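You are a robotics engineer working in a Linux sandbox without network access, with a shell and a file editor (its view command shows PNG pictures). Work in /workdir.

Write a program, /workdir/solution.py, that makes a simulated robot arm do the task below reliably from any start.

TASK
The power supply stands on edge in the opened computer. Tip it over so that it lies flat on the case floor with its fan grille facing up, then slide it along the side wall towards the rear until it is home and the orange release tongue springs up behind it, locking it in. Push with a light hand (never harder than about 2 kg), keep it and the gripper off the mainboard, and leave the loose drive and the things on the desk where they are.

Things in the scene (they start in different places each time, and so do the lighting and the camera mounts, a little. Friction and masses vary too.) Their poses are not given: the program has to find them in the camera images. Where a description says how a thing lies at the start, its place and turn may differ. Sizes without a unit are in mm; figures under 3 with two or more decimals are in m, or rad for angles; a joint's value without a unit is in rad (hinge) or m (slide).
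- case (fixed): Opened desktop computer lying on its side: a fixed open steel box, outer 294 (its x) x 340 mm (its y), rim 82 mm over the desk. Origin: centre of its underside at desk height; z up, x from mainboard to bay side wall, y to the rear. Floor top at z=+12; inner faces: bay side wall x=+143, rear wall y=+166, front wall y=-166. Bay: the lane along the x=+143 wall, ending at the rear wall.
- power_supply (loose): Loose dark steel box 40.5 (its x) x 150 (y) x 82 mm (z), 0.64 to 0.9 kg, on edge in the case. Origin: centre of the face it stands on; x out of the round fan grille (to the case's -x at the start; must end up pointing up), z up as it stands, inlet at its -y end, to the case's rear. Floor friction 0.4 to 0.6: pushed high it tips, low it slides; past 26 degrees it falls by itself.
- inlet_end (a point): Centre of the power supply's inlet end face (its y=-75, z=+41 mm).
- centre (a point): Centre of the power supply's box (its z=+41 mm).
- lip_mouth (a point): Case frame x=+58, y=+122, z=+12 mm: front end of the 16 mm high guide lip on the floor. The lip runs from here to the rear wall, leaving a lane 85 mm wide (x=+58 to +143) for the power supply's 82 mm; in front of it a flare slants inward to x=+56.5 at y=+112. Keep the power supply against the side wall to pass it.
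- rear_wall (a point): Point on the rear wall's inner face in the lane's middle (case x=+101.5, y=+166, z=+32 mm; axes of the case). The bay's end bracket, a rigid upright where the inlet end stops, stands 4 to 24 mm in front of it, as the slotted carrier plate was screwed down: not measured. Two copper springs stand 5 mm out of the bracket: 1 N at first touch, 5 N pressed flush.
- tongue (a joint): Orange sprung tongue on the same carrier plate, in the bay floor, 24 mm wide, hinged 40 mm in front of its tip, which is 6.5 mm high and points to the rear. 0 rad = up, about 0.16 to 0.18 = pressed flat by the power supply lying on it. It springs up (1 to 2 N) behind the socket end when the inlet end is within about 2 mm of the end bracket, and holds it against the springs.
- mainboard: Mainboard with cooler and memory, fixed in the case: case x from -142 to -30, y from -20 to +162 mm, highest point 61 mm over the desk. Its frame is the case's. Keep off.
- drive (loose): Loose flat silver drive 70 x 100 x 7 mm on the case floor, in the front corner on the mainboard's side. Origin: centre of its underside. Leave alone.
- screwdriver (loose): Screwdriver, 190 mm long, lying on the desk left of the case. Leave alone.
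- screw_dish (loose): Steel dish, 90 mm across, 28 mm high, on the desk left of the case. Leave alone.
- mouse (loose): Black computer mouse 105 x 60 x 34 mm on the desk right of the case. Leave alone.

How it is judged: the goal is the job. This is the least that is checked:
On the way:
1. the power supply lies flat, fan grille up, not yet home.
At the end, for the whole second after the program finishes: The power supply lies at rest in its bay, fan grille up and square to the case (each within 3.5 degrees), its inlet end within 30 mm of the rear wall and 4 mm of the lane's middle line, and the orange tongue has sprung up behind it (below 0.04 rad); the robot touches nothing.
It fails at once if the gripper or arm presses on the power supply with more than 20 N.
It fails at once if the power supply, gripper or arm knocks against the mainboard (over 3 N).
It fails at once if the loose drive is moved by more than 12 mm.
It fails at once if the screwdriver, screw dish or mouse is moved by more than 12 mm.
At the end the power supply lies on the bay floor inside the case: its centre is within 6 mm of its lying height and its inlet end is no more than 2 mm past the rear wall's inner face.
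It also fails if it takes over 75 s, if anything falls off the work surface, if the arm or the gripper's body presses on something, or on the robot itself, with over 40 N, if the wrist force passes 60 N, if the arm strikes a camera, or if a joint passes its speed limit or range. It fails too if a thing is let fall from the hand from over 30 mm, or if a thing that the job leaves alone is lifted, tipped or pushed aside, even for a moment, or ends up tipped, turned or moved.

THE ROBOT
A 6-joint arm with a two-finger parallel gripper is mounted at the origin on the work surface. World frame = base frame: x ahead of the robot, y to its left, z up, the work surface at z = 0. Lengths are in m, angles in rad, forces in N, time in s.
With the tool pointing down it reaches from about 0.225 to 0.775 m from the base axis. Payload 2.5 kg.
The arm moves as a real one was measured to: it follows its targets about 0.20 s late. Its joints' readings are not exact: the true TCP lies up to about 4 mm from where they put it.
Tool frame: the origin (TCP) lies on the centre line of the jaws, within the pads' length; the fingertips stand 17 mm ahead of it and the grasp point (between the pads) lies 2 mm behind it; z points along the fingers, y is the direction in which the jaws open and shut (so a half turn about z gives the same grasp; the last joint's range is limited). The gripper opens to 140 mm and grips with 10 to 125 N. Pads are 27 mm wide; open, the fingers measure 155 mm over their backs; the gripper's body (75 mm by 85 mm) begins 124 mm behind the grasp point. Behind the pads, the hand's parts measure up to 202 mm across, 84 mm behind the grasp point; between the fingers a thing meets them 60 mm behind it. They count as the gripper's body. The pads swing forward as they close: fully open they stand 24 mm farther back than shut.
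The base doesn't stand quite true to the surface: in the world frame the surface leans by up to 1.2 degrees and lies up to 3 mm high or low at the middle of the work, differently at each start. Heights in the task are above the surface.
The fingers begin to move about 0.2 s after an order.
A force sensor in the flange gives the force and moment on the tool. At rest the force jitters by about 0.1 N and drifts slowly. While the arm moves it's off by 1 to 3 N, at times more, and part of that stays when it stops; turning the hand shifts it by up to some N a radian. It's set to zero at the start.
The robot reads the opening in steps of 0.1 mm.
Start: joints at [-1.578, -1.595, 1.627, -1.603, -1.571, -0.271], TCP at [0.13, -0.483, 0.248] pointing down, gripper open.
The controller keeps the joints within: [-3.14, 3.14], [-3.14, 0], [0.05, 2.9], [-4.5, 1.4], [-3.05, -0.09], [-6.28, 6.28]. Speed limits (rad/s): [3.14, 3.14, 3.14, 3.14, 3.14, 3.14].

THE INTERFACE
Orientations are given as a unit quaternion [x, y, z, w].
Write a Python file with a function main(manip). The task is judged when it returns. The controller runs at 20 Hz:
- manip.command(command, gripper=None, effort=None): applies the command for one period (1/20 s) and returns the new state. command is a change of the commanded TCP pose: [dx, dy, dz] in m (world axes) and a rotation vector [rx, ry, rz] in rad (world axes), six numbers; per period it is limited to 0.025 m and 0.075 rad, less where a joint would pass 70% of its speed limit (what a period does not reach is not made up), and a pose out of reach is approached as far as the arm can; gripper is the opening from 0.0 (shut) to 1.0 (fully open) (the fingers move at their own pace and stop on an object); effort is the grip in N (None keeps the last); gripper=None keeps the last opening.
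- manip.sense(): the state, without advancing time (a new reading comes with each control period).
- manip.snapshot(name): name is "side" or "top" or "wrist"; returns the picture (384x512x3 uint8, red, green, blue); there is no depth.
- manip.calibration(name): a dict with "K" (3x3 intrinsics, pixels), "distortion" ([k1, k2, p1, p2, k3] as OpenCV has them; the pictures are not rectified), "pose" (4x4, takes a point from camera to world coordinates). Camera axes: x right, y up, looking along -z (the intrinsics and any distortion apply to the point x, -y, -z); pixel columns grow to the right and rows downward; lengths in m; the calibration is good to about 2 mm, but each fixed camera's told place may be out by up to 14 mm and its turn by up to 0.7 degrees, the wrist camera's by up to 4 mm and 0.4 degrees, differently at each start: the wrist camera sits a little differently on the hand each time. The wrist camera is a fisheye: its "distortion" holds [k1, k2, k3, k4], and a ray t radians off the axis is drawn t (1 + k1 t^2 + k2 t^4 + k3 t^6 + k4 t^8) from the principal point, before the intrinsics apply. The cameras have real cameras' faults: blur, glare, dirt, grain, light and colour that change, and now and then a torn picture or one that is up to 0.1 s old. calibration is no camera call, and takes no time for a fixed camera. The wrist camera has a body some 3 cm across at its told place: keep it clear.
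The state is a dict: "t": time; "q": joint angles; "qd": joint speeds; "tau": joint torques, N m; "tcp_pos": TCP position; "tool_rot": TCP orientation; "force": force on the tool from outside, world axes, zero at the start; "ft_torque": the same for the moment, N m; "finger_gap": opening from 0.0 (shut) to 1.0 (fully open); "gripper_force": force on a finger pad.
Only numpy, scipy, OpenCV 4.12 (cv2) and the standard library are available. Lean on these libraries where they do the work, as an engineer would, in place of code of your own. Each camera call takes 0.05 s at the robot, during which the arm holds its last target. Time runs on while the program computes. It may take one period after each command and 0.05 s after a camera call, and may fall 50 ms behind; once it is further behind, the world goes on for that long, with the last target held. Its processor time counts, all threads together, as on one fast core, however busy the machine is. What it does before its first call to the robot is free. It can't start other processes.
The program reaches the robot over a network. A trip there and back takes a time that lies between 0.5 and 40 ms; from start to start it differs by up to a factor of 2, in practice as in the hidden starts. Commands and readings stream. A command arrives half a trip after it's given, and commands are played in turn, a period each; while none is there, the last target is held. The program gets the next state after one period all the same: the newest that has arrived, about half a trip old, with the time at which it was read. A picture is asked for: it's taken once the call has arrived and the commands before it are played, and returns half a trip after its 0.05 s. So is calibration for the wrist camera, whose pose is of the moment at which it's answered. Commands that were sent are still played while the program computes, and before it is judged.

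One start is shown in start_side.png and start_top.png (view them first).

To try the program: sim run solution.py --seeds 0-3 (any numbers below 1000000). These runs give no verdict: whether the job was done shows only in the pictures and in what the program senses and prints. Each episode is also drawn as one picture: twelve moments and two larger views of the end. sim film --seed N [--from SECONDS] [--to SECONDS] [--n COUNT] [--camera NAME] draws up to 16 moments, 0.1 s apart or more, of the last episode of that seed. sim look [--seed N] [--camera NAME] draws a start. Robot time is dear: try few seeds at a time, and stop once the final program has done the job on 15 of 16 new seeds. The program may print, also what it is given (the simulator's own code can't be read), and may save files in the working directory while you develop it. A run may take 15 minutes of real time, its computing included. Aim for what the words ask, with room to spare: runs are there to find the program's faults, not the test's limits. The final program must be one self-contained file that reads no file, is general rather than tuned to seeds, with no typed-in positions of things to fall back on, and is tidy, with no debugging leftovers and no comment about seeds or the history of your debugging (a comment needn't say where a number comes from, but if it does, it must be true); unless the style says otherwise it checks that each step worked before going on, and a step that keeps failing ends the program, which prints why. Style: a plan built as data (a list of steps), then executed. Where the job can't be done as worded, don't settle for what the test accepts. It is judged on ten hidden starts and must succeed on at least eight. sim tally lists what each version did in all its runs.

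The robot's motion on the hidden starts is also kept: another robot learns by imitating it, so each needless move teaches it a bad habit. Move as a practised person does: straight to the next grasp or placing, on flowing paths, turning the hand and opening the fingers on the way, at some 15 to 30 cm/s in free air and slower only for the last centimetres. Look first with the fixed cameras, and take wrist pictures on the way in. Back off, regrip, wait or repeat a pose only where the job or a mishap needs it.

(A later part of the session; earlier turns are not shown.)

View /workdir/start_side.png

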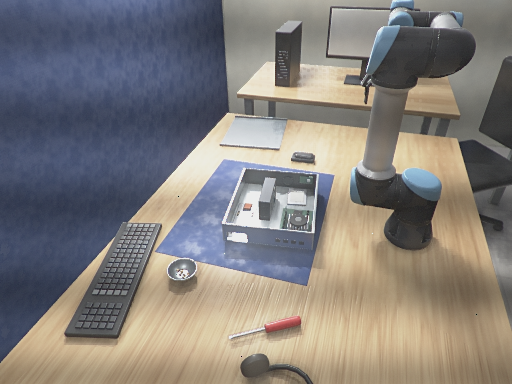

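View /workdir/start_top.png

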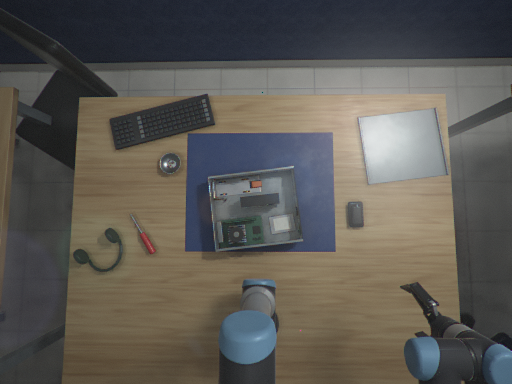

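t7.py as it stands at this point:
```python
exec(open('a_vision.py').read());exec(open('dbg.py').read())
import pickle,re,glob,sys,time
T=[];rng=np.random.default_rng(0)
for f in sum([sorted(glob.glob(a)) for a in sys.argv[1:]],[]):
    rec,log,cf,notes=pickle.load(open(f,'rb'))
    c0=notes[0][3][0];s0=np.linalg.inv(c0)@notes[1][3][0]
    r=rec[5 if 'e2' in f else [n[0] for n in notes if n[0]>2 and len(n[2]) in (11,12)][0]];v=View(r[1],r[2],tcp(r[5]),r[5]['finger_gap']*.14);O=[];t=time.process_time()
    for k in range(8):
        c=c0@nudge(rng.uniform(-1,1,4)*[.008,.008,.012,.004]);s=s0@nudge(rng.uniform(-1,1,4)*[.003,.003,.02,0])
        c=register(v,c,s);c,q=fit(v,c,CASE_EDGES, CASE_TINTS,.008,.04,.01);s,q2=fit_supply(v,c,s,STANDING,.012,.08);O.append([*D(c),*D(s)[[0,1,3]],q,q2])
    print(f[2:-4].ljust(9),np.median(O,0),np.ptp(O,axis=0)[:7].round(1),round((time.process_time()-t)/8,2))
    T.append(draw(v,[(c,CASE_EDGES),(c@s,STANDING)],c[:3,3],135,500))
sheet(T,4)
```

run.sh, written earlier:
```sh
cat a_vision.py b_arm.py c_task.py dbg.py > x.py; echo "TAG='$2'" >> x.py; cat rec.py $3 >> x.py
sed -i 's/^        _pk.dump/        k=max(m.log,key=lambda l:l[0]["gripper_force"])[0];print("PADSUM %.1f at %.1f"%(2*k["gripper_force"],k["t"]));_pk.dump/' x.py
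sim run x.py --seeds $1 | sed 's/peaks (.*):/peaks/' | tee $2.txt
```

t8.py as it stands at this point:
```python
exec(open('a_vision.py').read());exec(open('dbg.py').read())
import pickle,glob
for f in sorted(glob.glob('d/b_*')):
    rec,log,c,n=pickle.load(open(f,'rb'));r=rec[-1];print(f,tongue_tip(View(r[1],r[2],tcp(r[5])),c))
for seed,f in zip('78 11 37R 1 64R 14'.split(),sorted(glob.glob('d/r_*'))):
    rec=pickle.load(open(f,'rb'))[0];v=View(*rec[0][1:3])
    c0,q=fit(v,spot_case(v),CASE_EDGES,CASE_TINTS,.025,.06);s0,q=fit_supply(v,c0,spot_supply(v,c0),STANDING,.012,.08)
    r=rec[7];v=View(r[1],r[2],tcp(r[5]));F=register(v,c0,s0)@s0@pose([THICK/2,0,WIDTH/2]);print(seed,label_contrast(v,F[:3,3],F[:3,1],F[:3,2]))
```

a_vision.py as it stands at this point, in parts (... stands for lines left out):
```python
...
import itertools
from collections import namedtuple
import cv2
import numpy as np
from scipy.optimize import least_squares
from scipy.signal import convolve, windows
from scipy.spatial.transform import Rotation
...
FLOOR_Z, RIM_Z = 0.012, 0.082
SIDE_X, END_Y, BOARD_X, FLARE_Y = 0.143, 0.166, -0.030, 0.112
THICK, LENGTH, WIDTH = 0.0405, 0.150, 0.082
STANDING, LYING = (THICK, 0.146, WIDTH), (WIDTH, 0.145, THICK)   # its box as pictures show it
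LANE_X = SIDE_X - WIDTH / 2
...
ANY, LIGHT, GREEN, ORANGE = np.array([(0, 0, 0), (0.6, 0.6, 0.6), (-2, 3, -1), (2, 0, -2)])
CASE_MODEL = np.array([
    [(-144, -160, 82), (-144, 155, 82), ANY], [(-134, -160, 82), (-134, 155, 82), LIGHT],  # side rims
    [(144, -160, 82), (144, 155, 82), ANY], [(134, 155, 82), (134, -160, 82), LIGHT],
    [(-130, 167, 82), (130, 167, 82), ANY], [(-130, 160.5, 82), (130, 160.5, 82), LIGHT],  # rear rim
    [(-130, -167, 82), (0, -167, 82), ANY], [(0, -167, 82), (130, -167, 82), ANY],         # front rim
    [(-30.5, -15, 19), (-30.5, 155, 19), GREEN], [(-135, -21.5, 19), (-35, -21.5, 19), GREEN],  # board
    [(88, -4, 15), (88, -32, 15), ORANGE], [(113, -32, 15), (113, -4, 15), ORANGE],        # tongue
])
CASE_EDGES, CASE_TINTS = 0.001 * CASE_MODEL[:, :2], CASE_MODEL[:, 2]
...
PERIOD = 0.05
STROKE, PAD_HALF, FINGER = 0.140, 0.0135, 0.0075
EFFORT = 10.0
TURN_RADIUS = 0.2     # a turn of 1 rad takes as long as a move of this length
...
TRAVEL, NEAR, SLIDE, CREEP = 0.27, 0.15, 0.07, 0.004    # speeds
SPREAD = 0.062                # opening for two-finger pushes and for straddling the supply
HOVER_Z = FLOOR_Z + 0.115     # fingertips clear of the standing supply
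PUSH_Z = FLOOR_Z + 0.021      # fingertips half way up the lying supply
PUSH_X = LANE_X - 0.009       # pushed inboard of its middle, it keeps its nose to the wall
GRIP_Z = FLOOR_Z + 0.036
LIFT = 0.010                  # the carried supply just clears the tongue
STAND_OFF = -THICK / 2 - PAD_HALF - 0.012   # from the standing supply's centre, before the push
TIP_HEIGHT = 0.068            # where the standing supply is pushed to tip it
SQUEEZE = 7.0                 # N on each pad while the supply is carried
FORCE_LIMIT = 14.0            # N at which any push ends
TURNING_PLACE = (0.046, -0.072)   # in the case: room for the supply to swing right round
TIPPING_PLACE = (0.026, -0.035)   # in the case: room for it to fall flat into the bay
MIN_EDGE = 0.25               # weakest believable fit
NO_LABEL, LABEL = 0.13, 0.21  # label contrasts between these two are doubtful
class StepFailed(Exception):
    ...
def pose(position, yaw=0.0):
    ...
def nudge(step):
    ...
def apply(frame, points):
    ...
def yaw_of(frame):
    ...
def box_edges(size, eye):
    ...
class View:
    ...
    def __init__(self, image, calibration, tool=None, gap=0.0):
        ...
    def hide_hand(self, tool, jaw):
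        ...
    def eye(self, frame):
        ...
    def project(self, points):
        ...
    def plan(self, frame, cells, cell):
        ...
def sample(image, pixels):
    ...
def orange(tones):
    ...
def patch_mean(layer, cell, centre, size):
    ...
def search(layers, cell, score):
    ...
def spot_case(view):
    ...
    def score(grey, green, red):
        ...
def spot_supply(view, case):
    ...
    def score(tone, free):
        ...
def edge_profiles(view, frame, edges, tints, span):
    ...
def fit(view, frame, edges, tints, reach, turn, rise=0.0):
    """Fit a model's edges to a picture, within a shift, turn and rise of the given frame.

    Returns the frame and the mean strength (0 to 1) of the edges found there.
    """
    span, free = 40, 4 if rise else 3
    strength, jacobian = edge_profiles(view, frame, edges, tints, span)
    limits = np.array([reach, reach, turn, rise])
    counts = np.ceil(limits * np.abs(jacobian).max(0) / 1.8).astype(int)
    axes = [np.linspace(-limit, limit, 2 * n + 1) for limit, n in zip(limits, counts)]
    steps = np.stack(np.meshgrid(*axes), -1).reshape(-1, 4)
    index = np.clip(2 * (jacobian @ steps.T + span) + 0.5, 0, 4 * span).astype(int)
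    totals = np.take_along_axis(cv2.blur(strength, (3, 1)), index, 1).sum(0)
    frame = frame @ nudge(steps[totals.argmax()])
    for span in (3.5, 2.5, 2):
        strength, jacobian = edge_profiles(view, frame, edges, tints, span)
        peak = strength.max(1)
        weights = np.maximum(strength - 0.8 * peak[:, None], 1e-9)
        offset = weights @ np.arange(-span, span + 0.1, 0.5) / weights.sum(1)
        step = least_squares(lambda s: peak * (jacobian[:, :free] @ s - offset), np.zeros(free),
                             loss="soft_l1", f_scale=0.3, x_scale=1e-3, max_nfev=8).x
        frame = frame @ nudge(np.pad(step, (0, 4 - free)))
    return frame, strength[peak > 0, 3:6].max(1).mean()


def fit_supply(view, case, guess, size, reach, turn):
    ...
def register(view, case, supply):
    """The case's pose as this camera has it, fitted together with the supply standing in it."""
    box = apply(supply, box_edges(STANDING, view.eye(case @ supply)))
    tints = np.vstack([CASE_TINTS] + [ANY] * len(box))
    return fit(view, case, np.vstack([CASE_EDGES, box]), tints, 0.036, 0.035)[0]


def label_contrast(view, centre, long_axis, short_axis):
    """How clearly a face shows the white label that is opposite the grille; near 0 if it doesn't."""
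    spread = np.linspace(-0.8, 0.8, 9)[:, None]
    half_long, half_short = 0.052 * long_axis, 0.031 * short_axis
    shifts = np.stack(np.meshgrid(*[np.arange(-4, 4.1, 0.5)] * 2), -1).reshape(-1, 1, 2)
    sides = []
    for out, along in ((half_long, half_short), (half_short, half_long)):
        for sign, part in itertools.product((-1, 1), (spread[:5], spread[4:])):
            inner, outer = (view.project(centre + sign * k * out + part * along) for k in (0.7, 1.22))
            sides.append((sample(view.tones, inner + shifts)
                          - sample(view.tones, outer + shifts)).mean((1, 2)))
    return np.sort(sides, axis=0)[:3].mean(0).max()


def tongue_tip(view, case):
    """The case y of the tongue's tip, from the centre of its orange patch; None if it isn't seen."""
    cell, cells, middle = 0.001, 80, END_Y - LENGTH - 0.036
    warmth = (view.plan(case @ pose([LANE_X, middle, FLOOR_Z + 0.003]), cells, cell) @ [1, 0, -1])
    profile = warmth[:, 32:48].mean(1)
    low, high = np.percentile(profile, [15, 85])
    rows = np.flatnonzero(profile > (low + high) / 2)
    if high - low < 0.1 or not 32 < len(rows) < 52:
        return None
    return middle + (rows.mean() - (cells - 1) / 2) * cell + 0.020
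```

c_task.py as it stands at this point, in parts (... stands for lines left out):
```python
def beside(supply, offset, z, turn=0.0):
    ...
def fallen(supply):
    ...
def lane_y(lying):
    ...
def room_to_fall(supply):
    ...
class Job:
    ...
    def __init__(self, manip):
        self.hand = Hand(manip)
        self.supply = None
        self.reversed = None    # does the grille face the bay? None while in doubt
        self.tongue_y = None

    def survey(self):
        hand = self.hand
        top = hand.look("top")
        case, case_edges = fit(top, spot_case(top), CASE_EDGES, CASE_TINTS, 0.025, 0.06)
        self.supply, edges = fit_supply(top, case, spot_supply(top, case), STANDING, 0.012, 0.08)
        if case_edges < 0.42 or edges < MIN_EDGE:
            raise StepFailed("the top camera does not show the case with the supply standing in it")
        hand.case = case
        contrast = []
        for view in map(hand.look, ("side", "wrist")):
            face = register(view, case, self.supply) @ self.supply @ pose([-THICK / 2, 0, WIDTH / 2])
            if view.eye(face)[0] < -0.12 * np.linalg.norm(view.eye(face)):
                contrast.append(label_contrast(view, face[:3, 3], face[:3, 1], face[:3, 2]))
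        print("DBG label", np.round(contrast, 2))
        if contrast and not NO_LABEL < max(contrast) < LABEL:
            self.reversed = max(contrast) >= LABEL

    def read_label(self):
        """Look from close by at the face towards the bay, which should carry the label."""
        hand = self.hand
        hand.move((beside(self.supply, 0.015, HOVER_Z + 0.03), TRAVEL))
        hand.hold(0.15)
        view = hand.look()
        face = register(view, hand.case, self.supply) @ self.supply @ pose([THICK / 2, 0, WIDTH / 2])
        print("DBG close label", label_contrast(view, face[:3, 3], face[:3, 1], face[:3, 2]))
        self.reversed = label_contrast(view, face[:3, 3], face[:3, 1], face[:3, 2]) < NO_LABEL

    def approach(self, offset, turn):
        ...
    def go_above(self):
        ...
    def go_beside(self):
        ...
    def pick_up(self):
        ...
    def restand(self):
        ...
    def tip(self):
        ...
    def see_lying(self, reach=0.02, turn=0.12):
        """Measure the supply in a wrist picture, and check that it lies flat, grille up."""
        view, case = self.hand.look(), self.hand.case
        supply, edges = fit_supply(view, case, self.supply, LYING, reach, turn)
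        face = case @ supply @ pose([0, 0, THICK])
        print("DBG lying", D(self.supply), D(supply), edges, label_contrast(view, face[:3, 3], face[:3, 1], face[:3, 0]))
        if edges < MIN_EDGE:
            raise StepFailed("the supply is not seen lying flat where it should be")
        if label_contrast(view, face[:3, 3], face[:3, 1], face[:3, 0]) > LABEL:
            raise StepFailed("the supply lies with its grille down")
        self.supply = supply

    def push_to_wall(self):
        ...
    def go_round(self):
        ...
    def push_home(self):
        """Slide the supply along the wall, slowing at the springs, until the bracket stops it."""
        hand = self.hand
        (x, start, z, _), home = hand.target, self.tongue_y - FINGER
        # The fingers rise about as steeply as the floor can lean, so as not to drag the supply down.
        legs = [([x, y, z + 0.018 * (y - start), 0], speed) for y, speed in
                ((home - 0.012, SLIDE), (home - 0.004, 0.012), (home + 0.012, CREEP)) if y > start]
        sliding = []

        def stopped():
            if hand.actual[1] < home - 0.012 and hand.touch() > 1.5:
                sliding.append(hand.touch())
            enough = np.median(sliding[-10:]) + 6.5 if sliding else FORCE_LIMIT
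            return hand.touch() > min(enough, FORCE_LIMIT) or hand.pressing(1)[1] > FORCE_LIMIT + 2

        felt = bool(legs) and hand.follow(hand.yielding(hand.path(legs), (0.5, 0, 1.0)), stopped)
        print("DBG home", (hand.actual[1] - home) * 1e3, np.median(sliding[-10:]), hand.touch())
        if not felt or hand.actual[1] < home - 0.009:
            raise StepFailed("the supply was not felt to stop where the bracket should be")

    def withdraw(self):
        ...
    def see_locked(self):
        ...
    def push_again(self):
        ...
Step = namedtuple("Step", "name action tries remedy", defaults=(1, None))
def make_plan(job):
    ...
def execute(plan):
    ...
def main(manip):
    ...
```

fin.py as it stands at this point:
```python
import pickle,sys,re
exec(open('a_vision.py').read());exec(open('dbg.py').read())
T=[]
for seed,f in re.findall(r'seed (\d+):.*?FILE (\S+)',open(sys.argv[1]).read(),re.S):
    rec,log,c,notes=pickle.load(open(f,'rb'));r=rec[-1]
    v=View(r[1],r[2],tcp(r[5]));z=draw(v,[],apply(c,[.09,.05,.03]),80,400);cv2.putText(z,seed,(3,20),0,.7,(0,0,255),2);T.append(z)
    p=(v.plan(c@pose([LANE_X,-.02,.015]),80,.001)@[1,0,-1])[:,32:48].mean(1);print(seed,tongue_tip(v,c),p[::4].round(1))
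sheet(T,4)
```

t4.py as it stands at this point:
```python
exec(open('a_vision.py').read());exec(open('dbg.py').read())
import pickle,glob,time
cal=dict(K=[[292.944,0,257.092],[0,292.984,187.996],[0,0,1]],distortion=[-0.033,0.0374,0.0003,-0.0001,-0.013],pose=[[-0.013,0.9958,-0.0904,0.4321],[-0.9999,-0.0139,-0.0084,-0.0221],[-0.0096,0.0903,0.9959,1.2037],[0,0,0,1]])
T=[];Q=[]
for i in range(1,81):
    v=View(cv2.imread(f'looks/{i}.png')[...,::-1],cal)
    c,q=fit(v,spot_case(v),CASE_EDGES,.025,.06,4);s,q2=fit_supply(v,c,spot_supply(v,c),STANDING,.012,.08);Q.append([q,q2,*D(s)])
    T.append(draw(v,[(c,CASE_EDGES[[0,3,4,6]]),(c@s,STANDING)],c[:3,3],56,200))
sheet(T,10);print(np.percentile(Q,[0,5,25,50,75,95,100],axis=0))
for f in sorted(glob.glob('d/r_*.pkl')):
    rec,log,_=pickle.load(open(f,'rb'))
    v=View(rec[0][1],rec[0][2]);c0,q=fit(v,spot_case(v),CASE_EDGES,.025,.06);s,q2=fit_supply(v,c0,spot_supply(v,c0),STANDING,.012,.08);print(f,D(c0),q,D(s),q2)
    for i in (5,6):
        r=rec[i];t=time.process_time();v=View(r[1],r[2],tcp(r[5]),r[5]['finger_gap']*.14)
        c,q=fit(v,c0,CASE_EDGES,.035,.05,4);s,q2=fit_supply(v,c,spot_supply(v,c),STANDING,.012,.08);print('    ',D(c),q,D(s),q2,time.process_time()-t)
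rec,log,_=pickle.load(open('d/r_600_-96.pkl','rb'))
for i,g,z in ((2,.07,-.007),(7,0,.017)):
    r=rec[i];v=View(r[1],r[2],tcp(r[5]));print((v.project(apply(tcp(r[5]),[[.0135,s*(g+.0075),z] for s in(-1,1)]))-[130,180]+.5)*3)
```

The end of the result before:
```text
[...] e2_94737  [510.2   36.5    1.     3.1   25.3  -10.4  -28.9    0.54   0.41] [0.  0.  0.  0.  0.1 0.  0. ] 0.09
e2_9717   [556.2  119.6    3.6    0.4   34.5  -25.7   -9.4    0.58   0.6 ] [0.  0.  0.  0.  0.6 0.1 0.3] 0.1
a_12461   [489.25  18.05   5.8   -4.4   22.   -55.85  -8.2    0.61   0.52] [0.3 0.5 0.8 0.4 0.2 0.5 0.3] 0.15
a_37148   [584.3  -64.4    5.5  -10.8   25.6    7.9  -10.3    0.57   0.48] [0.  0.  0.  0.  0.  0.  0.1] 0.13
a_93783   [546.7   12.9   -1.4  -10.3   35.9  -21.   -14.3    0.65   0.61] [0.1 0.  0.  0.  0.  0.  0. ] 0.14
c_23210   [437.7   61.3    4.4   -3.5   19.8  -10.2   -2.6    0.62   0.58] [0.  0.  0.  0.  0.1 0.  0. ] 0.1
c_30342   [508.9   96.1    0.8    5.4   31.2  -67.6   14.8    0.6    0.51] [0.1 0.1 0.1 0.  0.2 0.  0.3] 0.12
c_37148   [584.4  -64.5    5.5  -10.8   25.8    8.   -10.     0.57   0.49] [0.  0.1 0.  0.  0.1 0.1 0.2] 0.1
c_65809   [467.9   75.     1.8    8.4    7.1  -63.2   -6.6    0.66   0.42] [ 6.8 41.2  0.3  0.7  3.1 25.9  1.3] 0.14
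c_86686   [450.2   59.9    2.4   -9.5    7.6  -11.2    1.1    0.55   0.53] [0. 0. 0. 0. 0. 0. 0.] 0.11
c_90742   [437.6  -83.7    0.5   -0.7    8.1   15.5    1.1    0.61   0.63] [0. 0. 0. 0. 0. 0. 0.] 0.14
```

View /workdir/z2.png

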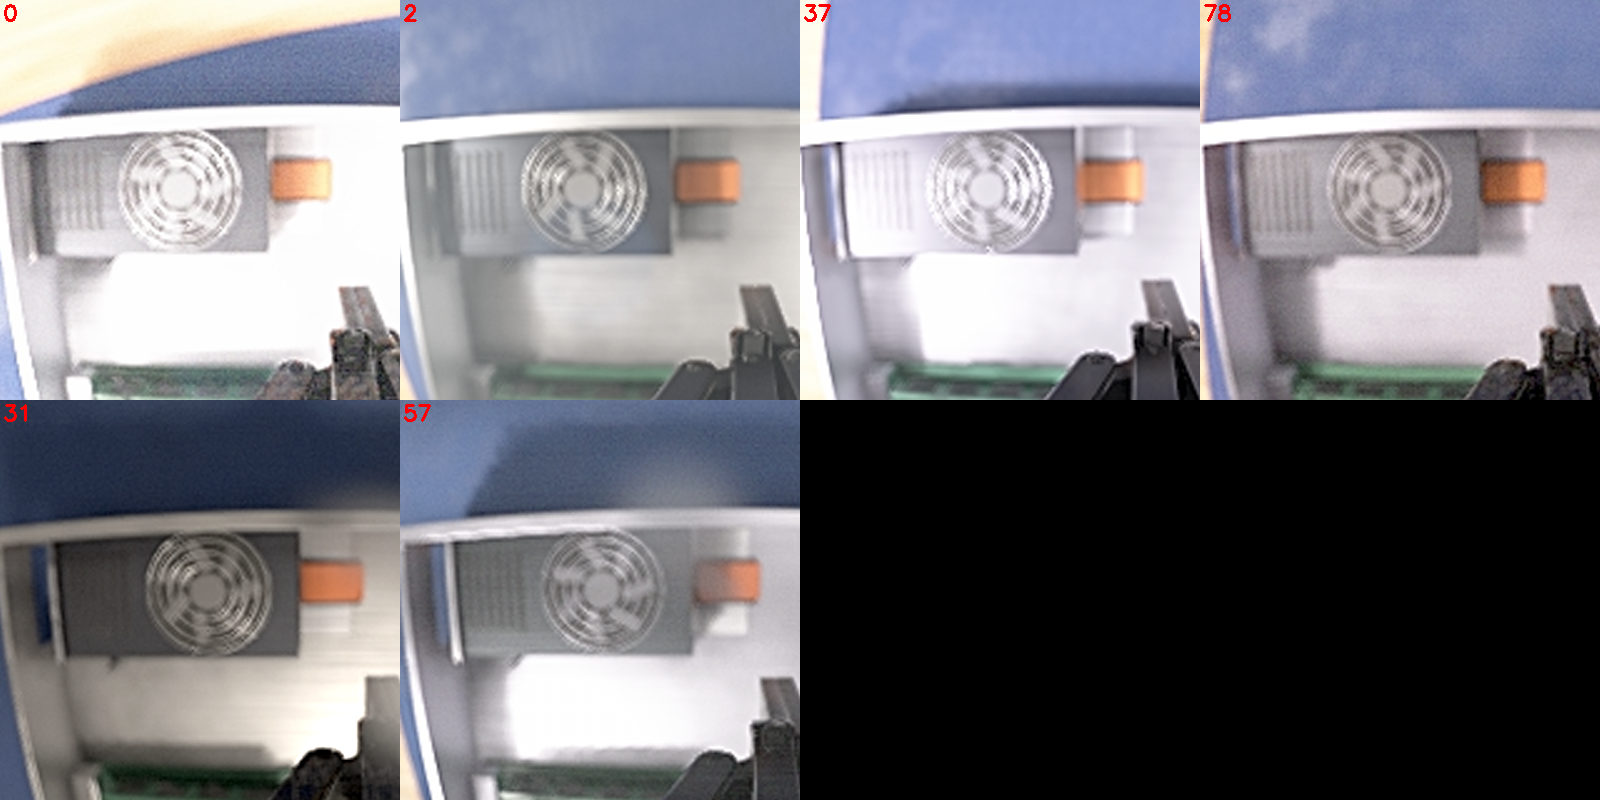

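```bash
cd /workdir; python3 - <<'E'
s=open('a_vision.py').read()
a=s.index("    rows = np.flatnonzero")
s=s[:a]+'''    rows = np.flatnonzero(profile > low + 0.3 * (high - low))
    if high - low < 0.1 or not 22 < len(rows) < 56:
        return None
    return middle + (np.median(rows) - (cells - 1) / 2) * cell + 0.020
'''
s=s.replace("    frame = frame @ nudge(steps[totals.argmax()])","    totals *= 1 - 0.12 * (steps[:, :2] ** 2).sum(1) / reach ** 2    # of like fits, the nearer\n    frame = frame @ nudge(steps[totals.argmax()])")
s=s.replace("warmth = (view.plan(case @ pose([LANE_X, middle, FLOOR_Z + 0.003]), cells, cell) @ [1, 0, -1])","warmth = view.plan(case @ pose([LANE_X, middle, FLOOR_Z + 0.003]), cells, cell) @ [1, 0, -1]")
open('a_vision.py','w').write(s)
s=open('c_task.py').read()
s=s.replace("        self.tongue_y = None\n","        self.tongue_y = None\n        self.sliding = []       # forces felt while the supply slides freely along the wall\n").replace("        sliding = []\n","").replace("sliding.append","self.sliding.append").replace("np.median(sliding[-10:])","np.median(self.sliding[-10:])").replace("if sliding else","if self.sliding else")
open('c_task.py','w').write(s)
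E
python3 t8.py | head -4; python3 fin.py c.txt | cut -c1-30; OMP_NUM_THREADS=1 python3 t7.py 'd/a_*' 'd/c_*' 'd/e2_94*'
cat > force.py <<'E'
_sv=Job.survey
def sv(s): _sv(s);print('was',s.reversed);s.reversed=None
Job.survey=sv
_mp=make_plan
def make_plan(job): print('now',job.reversed);return _mp(job)[:1]
E
bash run.sh 49,28,24,57,78,71 f force.py
```

```text
d/b_37148.pkl None
d/b_58057.pkl 0.0010000000000000182
d/b_86686.pkl 0.002000000000000019
d/b_93783.pkl -0.0004999999999999831
0 0.009500000000000017 [ 0.   
2 0.003500000000000017 [ 0.   
37 0.0015000000000000187 [-0. 
78 0.0005000000000000178 [0.  
31 -0.010999999999999982 [0.1 
57 -0.010999999999999982 [-0. 
a_12461   [489.2   18.     5.7   -4.4   22.   -55.75  -8.2    0.61   0.52] [0.2 0.5 0.6 0.3 0.2 0.4 0.2] 0.11
a_37148   [584.3  -64.4    5.5  -10.8   25.6    7.9  -10.2    0.57   0.49] [0.  0.  0.  0.  0.  0.  0.1] 0.11
a_93783   [546.7   12.9   -1.4  -10.3   35.9  -21.   -14.3    0.65   0.61] [0.1 0.  0.  0.  0.  0.  0. ] 0.12
c_23210   [437.7   61.3    4.4   -3.5   19.8  -10.2   -2.6    0.62   0.58] [0.  0.  0.  0.  0.1 0.  0. ] 0.08
c_30342   [508.85  96.1    0.8    5.4   31.2  -67.6   14.8    0.6    0.5 ] [0.1 0.1 0.  0.  0.9 2.5 0.7] 0.09
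c_37148   [584.4  -64.4    5.5  -10.8   25.8    8.    -9.95   0.57   0.49] [0.  0.1 0.  0.  0.  0.1 0.1] 0.12
c_65809   [467.9   75.     1.8    8.4    7.1  -63.2   -6.6    0.66   0.42] [0.  0.  0.  0.  0.1 0.1 0.1] 0.14
c_86686   [450.2   59.9    2.4   -9.5    7.6  -11.2    1.1    0.55   0.53] [0. 0. 0. 0. 0. 0. 0.] 0.12
c_90742   [437.6  -83.7    0.5   -0.7    8.1   15.5    1.1    0.61   0.63] [0. 0. 0. 0. 0. 0. 0.] 0.11
e2_94737  [510.2   36.5    1.     3.1   25.3  -10.4  -28.9    0.54   0.41] [0.  0.  0.  0.  0.1 0.  0. ] 0.1
seed 49: ran (6.94 s, 0.17 s of it while the program computed)
  peaks {'wrist_N': 0.92, 'joint_speed': 0.42}
  printed:
    DBG label [0.23 0.13]
    was True
    DBG close label 0.030440563
    now True
    DBG [420.6  28.1   3.6   3.3] [ 21.7 -24.3  12.   -5.8] 0.587082 0.54288584 -0.009999999999999985
    The power supply is home and the tongue is up.
    PADSUM 0.0 at 0.5
    FILE d/f_25455.pkl
seed 28: ran (7.13 s, 0.26 s of it while the program computed)
  peaks {'wrist_N': 0.94, 'joint_speed': 0.42}
  printed:
    DBG label [0.15 0.29]
    was True
    DBG close label 0.004835457
    now True
    DBG [509.  -29.2   4.  -10.7] [ 29.8 -13.6  12.    8.5] 0.53764373 0.65442127 -0.004499999999999983
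    The power supply is home and the tongue is up.
    PADSUM 0.0 at 0.5
    FILE d/f_2920.pkl
seed 24: ran (6.96 s, 0.33 s of it while the program computed)
  peaks {'wrist_N': 0.93, 'joint_speed': 0.42}
  printed:
    DBG label [ 0.06 -0.02]
    was False
    DBG close label 0.06452661
    now True
    DBG [455.1 -89.5  -1.4   0.2] [29.7 -0.7 12.  -9.3] 0.51107156 0.5917854 0.0030000000000000165
    The power supply is home and the tongue is up.
    PADSUM 0.0 at 0.5
    FILE d/f_86292.pkl
seed 57: ran (6.17 s, 0.2 s of it while the program computed)
  peaks {'wrist_N': 0.93, 'joint_speed': 0.24}
  printed:
    DBG label [0.12 0.  ]
    was False
    DBG close label 0.32792512
    now False
    DBG [436.8  60.6   4.5  -3.7] [ 19.9 -10.1  12.   -2.6] 0.6136094 0.57948256 -0.005999999999999981
    The power supply is home and the tongue is up.
    PADSUM 0.0 at 0.4
    FILE d/f_23210.pkl
seed 78: ran (7.08 s, 0.21 s of it while the program computed)
  peaks {'wrist_N': 0.94, 'joint_speed': 0.42}
  printed:
    DBG label [ 0.08 -0.08]
    was False
    DBG close label 0.30106607
    now False
    DBG [467.7  74.4   1.9   8.2] [  6.1 -62.4  12.   -4.9] 0.6573601 0.4392215 0.002500000000000016
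    The power supply is home and the tongue is up.
    PADSUM 0.0 at 0.4
    FILE d/f_65809.pkl
seed 71: ran (7.15 s, 0.22 s of it while the program computed)
  peaks {'wrist_N': 0.94, 'joint_speed': 0.43}
  printed:
    DBG label [0.5]
    was True
    DBG close label -0.09695971
    now True
    DBG [510.2  35.    0.    3.2] [ 24.  -11.9  12.  -25.4] 0.5506077 0.38050508 -0.007999999999999983
    The power supply is home and the tongue is up.
    PADSUM 0.0 at 0.4
    FILE d/f_94737.pkl
seed 24 drawn, picture: /workdir/pics/film_43_24.png
seed 28 drawn, picture: /workdir/pics/film_43_28.png
seed 49 drawn, picture: /workdir/pics/film_43_49.png
seed 57 drawn, picture: /workdir/pics/film_43_57.png
seed 71 drawn, picture: /workdir/pics/film_43_71.png
seed 78 drawn, picture: /workdir/pics/film_43_78.png
6 run
```

```bash
cd /workdir; cat > t9.py <<'E'
import pickle,sys,re
exec(open('a_vision.py').read());exec(open('dbg.py').read())
T=[]
for seed,f in re.findall(r'seed (\d+):.*?FILE (\S+)',open('f.txt').read(),re.S):
    rec,log,c,notes=pickle.load(open(f,'rb'));r=rec[3]
    v=View(r[1],r[2],tcp(r[5]));n=[n for n in notes if n[0]==3][0]
    z=draw(v,[(n[3][0],n[2])],apply(c,[.03,0,.05]),110,560);cv2.putText(z,seed,(3,20),0,.7,(0,0,255),2);T.append(z)
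sheet(T,3)
E
python3 t9.py
```

View /workdir/z.png

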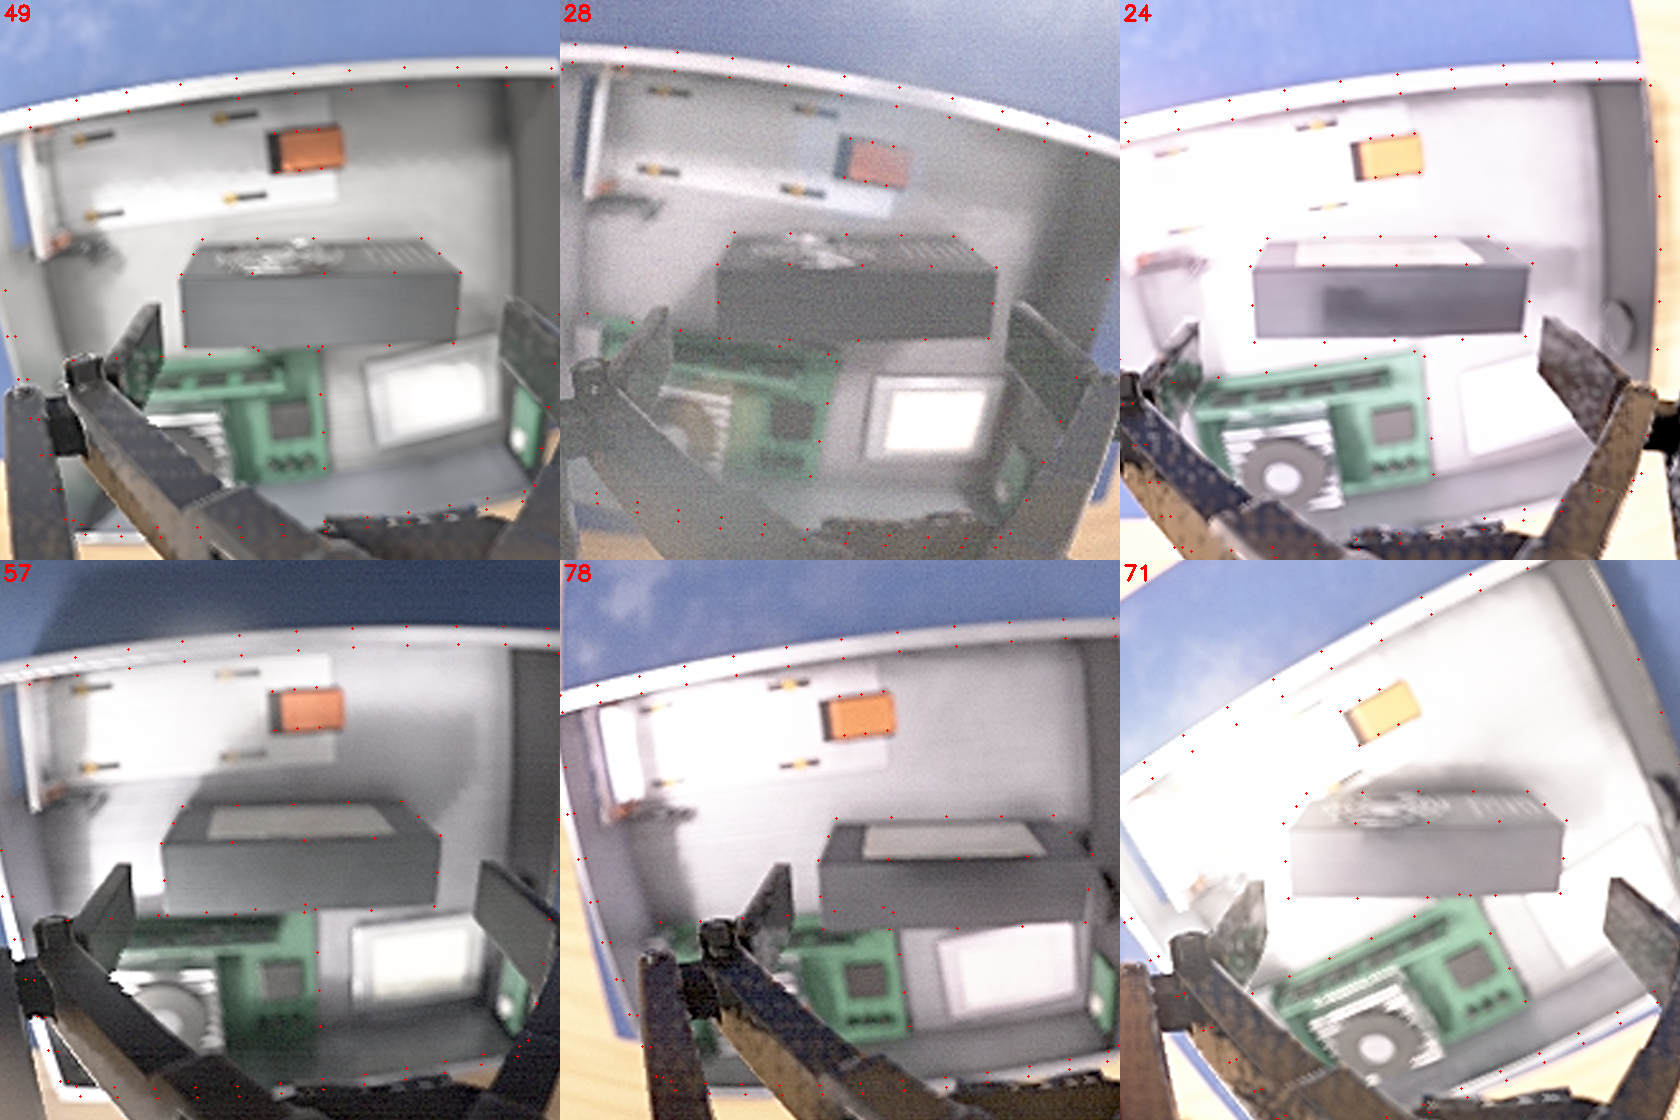

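```bash
cd /workdir; python3 - <<'E'
s=open('a_vision.py').read()
s=s.replace('''def label_contrast(view, centre, long_axis, short_axis):
    """How clearly a face shows the white label that is opposite the grille; near 0 if it doesn't."""
''','''def label_contrast(view, face, short_axis, washed_out=0):
    """How clearly a face shows the white label that is opposite the grille; near 0 if it doesn't.

    face is a frame at the face's centre, with y along the supply. The weakest of the eight pieces
    of the label's outline decide, after leaving out as many as may be washed out by glare.
    """
''').replace("    half_long, half_short = 0.052 * long_axis, 0.031 * short_axis","    centre, half_long, half_short = face[:3, 3], 0.052 * face[:3, 1], 0.031 * face[:3, short_axis]").replace("axis=0)[:3].mean(0).max()","axis=0)[washed_out:washed_out + 3].mean(0).max()")
open('a_vision.py','w').write(s)
s=open('c_task.py').read()
s=s.replace("face[:3, 3], face[:3, 1], face[:3, 2]) < NO_LABEL","face, 2, washed_out=2) < NO_LABEL").replace('close label", label_contrast(view, face[:3, 3], face[:3, 1], face[:3, 2])','close label", label_contrast(view, face, 2, 2)').replace("face[:3, 3], face[:3, 1], face[:3, 2]","face, 2").replace("face[:3, 3], face[:3, 1], face[:3, 0]","face, 0")
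open('c_task.py','w').write(s)
E
cat >> t9.py <<'E'
for seed,f in re.findall(r'seed (\d+):.*?FILE (\S+)',open('f.txt').read(),re.S):
    rec,log,c,notes=pickle.load(open(f,'rb'));r=rec[3];c0=notes[0][3][0];s0=np.linalg.inv(c0)@notes[1][3][0]
    v=View(r[1],r[2],tcp(r[5]),.14);print(seed,label_contrast(v,register(v,c0,s0)@s0@pose([THICK/2,0,WIDTH/2]),2,2))
E
python3 t9.py; sed -i 's/F\[:3,3\],F\[:3,1\],F\[:3,2\]/F,2,2/' t8.py; python3 t8.py | tail -5
sed -i 's/CASE_EDGES,.025,.06,4/CASE_EDGES,CASE_TINTS,.025,.06/; /^for f in sorted/,$d' t4.py; python3 t4.py
cat a_vision.py b_arm.py c_task.py | grep -v '"DBG' > solution.py; cat solution.py | sed -n '/^# -* moving/,$p'; awk 'length>105' solution.py
```

```text
49 0.074904464
28 0.04929459
24 0.17481346
57 0.36913988
78 0.504025
71 0.055199888
11 0.3995405
37R 0.08495116
1 0.2801894
64R 0.06197618
14 0.8489869
[[  0.5    0.33   4.1  -67.3   12.   -28.  ]
 [  0.56   0.37   7.18 -51.23  12.   -14.26]
 [  0.6    0.41  13.7  -17.32  12.    -4.8 ]
 [  0.62   0.44  21.35  -7.5   12.    -1.55]
 [  0.64   0.46  23.9    5.83  12.     1.62]
 [  0.65   0.5   31.67  12.68  12.     9.  ]
 [  0.67   0.59  35.8   26.2   12.    19.3 ]]
# ---------------------------------------------------------------- moving

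def tip_length(gap):
    """How far the fingertips stand ahead of the TCP; they swing on links of 100 mm."""
    return 0.017 - 0.1 + np.sqrt(0.1 ** 2 - (gap / 2 - 0.005) ** 2)


class Hand:
    """The downward-pointing hand, commanded and read in the case's frame."""

    def __init__(self, manip):
        self.manip = manip
        self.state = manip.sense()
        self.case = np.eye(4)
        self.gap = STROKE
        self.squeeze = None
        self.position = np.array(self.state["tcp_pos"])
        self.rotation = Rotation.from_quat(self.state["tool_rot"])
        self.forces = [np.array(self.state["force"])]
        self.zero = np.zeros(3)

    def tool(self):
        tool = pose(self.state["tcp_pos"])
        tool[:3, :3] = Rotation.from_quat(self.state["tool_rot"]).as_matrix()
        return tool

    def in_case(self, position, rotation):
        tip = apply(np.linalg.inv(self.case), position) - [0, 0, tip_length(self.gap)]
        return np.append(tip, yaw_of(self.case[:3, :3].T @ rotation.as_matrix()))

    @property
    def target(self):
        return self.in_case(self.position, self.rotation)

    @property
    def actual(self):
        return self.in_case(self.state["tcp_pos"], Rotation.from_quat(self.state["tool_rot"]))

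    def tare(self):
        self.zero = np.mean(self.forces[-8:], axis=0)

    def pressing(self, readings=2):
        """The force that the hand exerts, in the case's axes."""
        return (self.zero - np.mean(self.forces[-readings:], axis=0)) @ self.case[:3, :3]

    def touch(self):
        """The sum of the forces on the two pads."""
        return 2 * self.state["gripper_force"]

    def send(self, goal):
        if self.squeeze:    # a grip lighter than the gripper's least effort, held by the opening
            error = self.state["gripper_force"] - self.squeeze
            self.gap = max(self.gap + 5e-6 * error, THICK - 0.002)
        position = apply(self.case, goal[:3] + np.array([0, 0, tip_length(self.gap)]))
        rotation = Rotation.from_euler("xz", [np.pi, goal[3] + yaw_of(self.case)])
        shift, turn = position - self.position, (rotation * self.rotation.inv()).as_rotvec()
        shift /= max(1, np.linalg.norm(shift) / 0.0245)
        turn /= max(1, np.linalg.norm(turn) / 0.074)
        self.state = self.manip.command(np.append(shift, turn), self.gap / STROKE, EFFORT)
        self.position += shift
        self.rotation = Rotation.from_rotvec(turn) * self.rotation
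        self.forces.append(np.array(self.state["force"]))

    def hold(self, seconds):
        for _ in range(round(seconds / PERIOD)):
            self.send(self.target)

    def path(self, legs):
        """One goal per period along legs of (pose, speed), with corners and speed changes eased."""
        points = np.array([self.target] + [goal for goal, _ in legs])
        steps = np.diff(points, axis=0)
        lengths = np.maximum(np.linalg.norm(steps[:, :3], axis=1), TURN_RADIUS * abs(steps[:, 3]))
        speeds = np.array([speed for _, speed in legs])
        times = np.append(0, np.cumsum(lengths / speeds + 1e-6))
        ease = windows.hann(7 + round(25 * speeds.max()))[1:-1]
        clock = np.arange(2 - len(ease), times[-1] / PERIOD + len(ease)) * PERIOD
        line = np.column_stack([np.interp(clock, times, axis) for axis in points.T])
        return convolve(line, ease[:, None] / ease.sum(), "valid", "direct")

    def yielding(self, path, force):
        """A path along y that gives way in x and z, so as to exert about the given force there."""
        give = np.zeros(3)
        for goal in path:
            give = np.clip(give + 1.5e-5 * (force - self.pressing()) * [1, 0, 1], -0.002, 0.002)
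            yield goal + np.append(give, 0)

    def follow(self, path, until=lambda: False):
        """Follow a path. If until() comes true, stay where the hand is and return True."""
        for goal in path:
            self.send(goal)
            if until():
                self.send(self.actual)
                return True
        return False

    def move(self, *legs):
        """Move along legs of (pose, speed); a jolt on the wrist fails the step."""
        first = len(self.forces)

        def jolted():   # only a sudden change counts, because the reading drifts as the hand turns
            recent = np.array(self.forces[first:][-6:])
            return len(recent) == 6 and np.linalg.norm(recent[4:].mean(0) - recent[:3].mean(0)) > 9

        if self.follow(self.path(legs), jolted):
            raise StepFailed("the hand ran into something")

    def look(self, camera="wrist"):
        image, calibration = self.manip.snapshot(camera), self.manip.calibration(camera)
        if camera != "wrist":
            return View(image, calibration)
        self.state = self.manip.sense()
        return View(image, calibration, self.tool(), self.state["finger_gap"] * STROKE)


# ---------------------------------------------------------------- the job

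def beside(supply, offset, z, turn=0.0):
    """Hand pose at an offset from the supply's centre towards the bay."""
    x, y, _ = apply(supply, [offset, 0, 0])
    return np.array([x, y, z, yaw_of(supply) + turn])


def fallen(supply):
    """Where the standing supply will lie once tipped towards the bay."""
    return supply @ pose([(THICK + WIDTH) / 2, 0, 0])


def lane_y(lying):
    """The y at which to bring the lying supply to the wall; a slant gains room for the fingers."""
    x, y, _ = lying[:3, 3]
    return y + np.clip(LENGTH / 2 + 0.045 - END_Y - y, 0, 0.3 * max(LANE_X - x - 0.012, 0))


def room_to_fall(supply):
    """Would it land clear of side wall and guide lip, with room for the fingers at its front?"""
    lying = fallen(supply)
    corners = apply(lying, [(s * WIDTH / 2, t * LENGTH / 2, 0) for s in (-1, 1) for t in (-1, 1)])
    return (corners[:, 0].max() < SIDE_X - 0.002 and corners[:, 1].max() < FLARE_Y - 0.005
            and lane_y(lying) - LENGTH / 2 > 0.032 - END_Y and abs(yaw_of(supply)) < 0.2)


class Job:
    """What is known of the scene, and the steps. Each step checks itself and raises StepFailed.

    self.supply is in the case's frame: origin under the supply's centre, x towards the bay.
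    """

    def __init__(self, manip):
        self.hand = Hand(manip)
        self.supply = None
        self.reversed = None    # does the grille face the bay? None while in doubt
        self.tongue_y = None
        self.sliding = []       # forces felt while the supply slides freely along the wall

    def survey(self):
        hand = self.hand
        top = hand.look("top")
        case, case_edges = fit(top, spot_case(top), CASE_EDGES, CASE_TINTS, 0.025, 0.06)
        self.supply, edges = fit_supply(top, case, spot_supply(top, case), STANDING, 0.012, 0.08)
        if case_edges < 0.42 or edges < MIN_EDGE:
            raise StepFailed("the top camera does not show the case with the supply standing in it")
        hand.case = case
        contrast = []
        for view in map(hand.look, ("side", "wrist")):
            face = register(view, case, self.supply) @ self.supply @ pose([-THICK / 2, 0, WIDTH / 2])
            if view.eye(face)[0] < -0.12 * np.linalg.norm(view.eye(face)):
                contrast.append(label_contrast(view, face, 2))
        if contrast and not NO_LABEL < max(contrast) < LABEL:
            self.reversed = max(contrast) >= LABEL

    def read_label(self):
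        """Look from close by at the face towards the bay, which should carry the label."""
        hand = self.hand
        hand.move((beside(self.supply, 0.015, HOVER_Z + 0.03), TRAVEL))
        hand.hold(0.15)
        view = hand.look()
        face = register(view, hand.case, self.supply) @ self.supply @ pose([THICK / 2, 0, WIDTH / 2])
        self.reversed = label_contrast(view, face, 2, washed_out=2) < NO_LABEL

    def approach(self, offset, turn):
        """Go to above the next contact and measure case and supply with the wrist camera."""
        hand = self.hand
        hand.gap = SPREAD
        goal, start = beside(self.supply, offset, HOVER_Z, turn), hand.target
        clear = FLOOR_Z + WIDTH + 0.02
        rise = [([*start[:2], clear, start[3]], NEAR)] if start[2] < clear else []
        hand.move(*rise, (goal, TRAVEL))
        hand.hold(0.2)
        view = hand.look()
        case = register(view, hand.case, self.supply)
        case, case_edges = fit(view, case, CASE_EDGES, CASE_TINTS, 0.008, 0.04, 0.01)
        supply, edges = fit_supply(view, case, self.supply, STANDING, 0.012, 0.08)
        if edges < 0.35:
            supply, edges = fit_supply(view, case, spot_supply(view, case), STANDING, 0.012, 0.08)
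        if case_edges < 0.38 or edges < MIN_EDGE:
            raise StepFailed("the wrist camera does not show the case and the supply clearly")
        hand.case, self.supply = case, supply
        hand.tare()
        return view

    def go_above(self):
        self.approach(0, -np.pi / 2)

    def go_beside(self):
        view = self.approach(STAND_OFF, 0)
        self.tongue_y = tongue_tip(view, self.hand.case)
        if self.tongue_y is None:
            raise StepFailed("the wrist camera does not show the tongue")

    def pick_up(self):
        """Straddle the standing supply, hold it lightly and lift it just clear of the tongue."""
        hand = self.hand
        grip = beside(self.supply, 0, GRIP_Z, -np.pi / 2)
        hand.move((grip + [0, 0, 0.065, 0], NEAR), (grip, 0.1))
        # The hand creeps up as it closes, so that the supply settles between the pads without jamming.
        for hand.gap in np.linspace(SPREAD, THICK + 0.009, 6):
            hand.send(grip)
        for play in np.append(np.geomspace(0.008, 0.001, 8), np.linspace(0.0008, -0.0004, 14)):
            if hand.touch() < 2 * SQUEEZE:
                hand.gap = THICK + play
            grip[2] += 0.002 * PERIOD
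            hand.send(grip)
        hand.squeeze = SQUEEZE
        for _ in range(40):
            if hand.touch() > 1.6 * SQUEEZE:
                break
            hand.send(grip)
        hand.follow(hand.path([(grip + [0, 0, 0.001, 0], CREEP), (grip + [0, 0, LIFT, 0], 0.04)]))
        if hand.touch() < SQUEEZE or hand.pressing()[2] < 3:
            raise StepFailed("the hand does not feel the supply's weight")

    def restand(self):
        """Carry the supply to where it can be tipped, square and with its grille to the mainboard."""
        hand = self.hand
        z = hand.target[2]
        yaw = np.pi / 2 if self.reversed else -np.pi / 2
        swing = [([*TURNING_PLACE, z, -0.95], 0.12), ([*TURNING_PLACE, z, 0.9], 0.25)]
        hand.move(*(swing if self.reversed else []), ([*TIPPING_PLACE, z, yaw], 0.12))
        weight = hand.pressing(4)[2]
        down = [([*TIPPING_PLACE, z - LIFT + 0.003, yaw], 0.012), ([*TIPPING_PLACE, GRIP_Z - 0.003, yaw], 0.004)]
        hand.squeeze = 0.85 * SQUEEZE
        landed = hand.follow(hand.path(down), lambda: hand.pressing(1)[2] < weight - 4)
        if not landed:
            raise StepFailed("the supply was not felt to touch the floor")
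        hand.squeeze, rest = None, hand.target
        for hand.gap in np.linspace(THICK + 0.002, THICK + 0.008, 4):
            hand.send(rest)
        self.supply, self.reversed = pose([*TIPPING_PLACE, FLOOR_Z]), False

    def tip(self):
        """Lead the grille face over with both fingers, then come down behind the fallen supply."""
        hand = self.hand
        start = beside(self.supply, STAND_OFF, FLOOR_Z + TIP_HEIGHT)
        legs = [(start + [0, 0, 0.028, 0], NEAR), (start, 0.1)]
        for lean in np.radians(np.arange(0, 41, 5)):
            reach = THICK / 2 - THICK * np.cos(lean) + TIP_HEIGHT * np.sin(lean)
            height = THICK * np.sin(lean) + TIP_HEIGHT * np.cos(lean)
            legs.append((beside(self.supply, reach - PAD_HALF, FLOOR_Z + height), 0.05))
        self.supply = fallen(self.supply)
        behind = beside(self.supply, -WIDTH / 2 - PAD_HALF - 0.010, PUSH_Z)
        hand.move(*legs, (behind + [0, 0, 0.04, 0], 0.1), (behind, 0.1))

    def see_lying(self, reach=0.02, turn=0.12):
        """Measure the supply in a wrist picture, and check that it lies flat, grille up."""
        view, case = self.hand.look(), self.hand.case
        supply, edges = fit_supply(view, case, self.supply, LYING, reach, turn)
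        face = case @ supply @ pose([0, 0, THICK])
        if edges < MIN_EDGE:
            raise StepFailed("the supply is not seen lying flat where it should be")
        if label_contrast(view, face, 0) > LABEL:
            raise StepFailed("the supply lies with its grille down")
        self.supply = supply

    def push_to_wall(self):
        """Push the lying supply with both fingers until it is felt to stop against the side wall."""
        hand = self.hand
        x, y = SIDE_X - WIDTH - PAD_HALF, lane_y(self.supply)
        # The fingers rise a little as they go, so that they don't drag the supply down on the floor.
        legs = [([x - 0.010, y, PUSH_Z + 0.0010, 0], 0.05), ([x - 0.003, y, PUSH_Z + 0.0013, 0], 0.012)]
        legs = [leg for leg in legs if leg[0][0] > hand.target[0]]
        path = hand.path(legs + [([x + 0.009, y, PUSH_Z + 0.0020, 0], CREEP)])
        stopped = hand.follow(path, lambda: hand.touch() > 8.5 or hand.pressing(1)[0] > FORCE_LIMIT)
        if not stopped or hand.actual[0] < x - 0.008:
            raise StepFailed("the supply did not come to rest against the side wall")
        self.supply = pose([LANE_X, y, FLOOR_Z])

    def go_round(self):
        """Shut the fingers while taking them round the supply's corner to its socket end."""
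        hand = self.hand
        end = self.supply[1, 3] - LENGTH / 2
        y = max(end - FINGER - 0.014, (end - END_Y) / 2)
        x, start_y = hand.target[:2] - [0.010, 0]
        hand.gap = 0.0
        path = hand.path([([x, start_y - 0.004, PUSH_Z, 0], SLIDE), ([x, y + 0.01, PUSH_Z, 0], NEAR),
                          ([x, y, PUSH_Z, 0], SLIDE), ([PUSH_X, y, PUSH_Z, 0], 0.1)])
        hand.follow(path[:10])
        if hand.follow(path[10:], lambda: hand.touch() > 6):
            raise StepFailed("the fingers could not get in front of the supply")
        hand.tare()

    def push_home(self):
        """Slide the supply along the wall, slowing at the springs, until the bracket stops it."""
        hand = self.hand
        (x, start, z, _), home = hand.target, self.tongue_y - FINGER
        # The fingers rise about as steeply as the floor can lean, so as not to drag the supply down.
        legs = [([x, y, z + 0.018 * (y - start), 0], speed) for y, speed in
                ((home - 0.012, SLIDE), (home - 0.004, 0.012), (home + 0.012, CREEP)) if y > start]

        def stopped():
            if hand.actual[1] < home - 0.012 and hand.touch() > 1.5:
                self.sliding.append(hand.touch())
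            enough = np.median(self.sliding[-10:]) + 6.5 if self.sliding else FORCE_LIMIT
            return hand.touch() > min(enough, FORCE_LIMIT) or hand.pressing(1)[1] > FORCE_LIMIT + 2

        felt = bool(legs) and hand.follow(hand.yielding(hand.path(legs), (0.5, 0, 1.0)), stopped)
        if not felt or hand.actual[1] < home - 0.009:
            raise StepFailed("the supply was not felt to stop where the bracket should be")

    def withdraw(self):
        hand = self.hand
        back, up = hand.target + [(0, -0.010, 0, 0), (-0.035, -0.035, HOVER_Z - PUSH_Z, 0)]
        hand.follow(hand.path([(back, SLIDE), (up, 0.2)]))
        hand.hold(0.2)

    def see_locked(self):
        """Check that the tongue shows orange; held down, it is sunk in its dark slot."""
        if all(tongue_tip(self.hand.look(), self.hand.case) is None for _ in range(2)):
            raise StepFailed("the tongue has not sprung up")

    def push_again(self):
        self.hand.move(([PUSH_X, self.tongue_y - FINGER - 0.025, PUSH_Z, 0], NEAR))
        self.hand.tare()
        self.push_home()
        self.withdraw()


Step = namedtuple("Step", "name action tries remedy", defaults=(1, None))


def make_plan(job):
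    """The steps from the surveyed scene to the locked supply."""
    restand = [
        Step("go above the supply", job.go_above, 3),
        Step("pick it up", job.pick_up),
        Step("stand it ready for tipping", job.restand),
    ]
    install = [
        Step("go to its grille side", job.go_beside, 3),
        Step("tip it over", job.tip),
        Step("see that it lies grille up", job.see_lying, 3),
        Step("push it to the side wall", job.push_to_wall, 2),
        Step("find its socket end", lambda: job.see_lying(0.012, 0.04), 3),
        Step("go round to that end", job.go_round),
        Step("push it home", job.push_home, 2),
        Step("withdraw", job.withdraw),
        Step("see that it is locked", job.see_locked, 2, job.push_again),
    ]
    return restand + install if job.reversed or not room_to_fall(job.supply) else install


def execute(plan):
    """Do the steps in turn, with a step's remedy before each retry; one that keeps failing ends it."""
    for step in plan:
        for attempt in range(1, step.tries + 1):
            try:
                if attempt > 1 and step.remedy:
                    step.remedy()
                step.action()
                break
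            except StepFailed as reason:
                print(f"{step.name}, try {attempt} of {step.tries}: {reason}")
        else:
            raise StepFailed(f"could not {step.name}")


def main(manip):
    job = Job(manip)
    try:
        execute([Step("find the case and the supply", job.survey, 3)])
        if job.reversed is None:
            execute([Step("see which way the grille faces", job.read_label)])
        execute(make_plan(job))
        print("The power supply is home and the tongue is up.")
    except StepFailed as reason:
        print(f"Stopped: {reason}.")
    """The edges of a box (origin under its centre) that can be seen from eye; the top ones count twice."""
        down = [([*TIPPING_PLACE, z - LIFT + 0.003, yaw], 0.012), ([*TIPPING_PLACE, GRIP_Z - 0.003, yaw], 0.004)]
```

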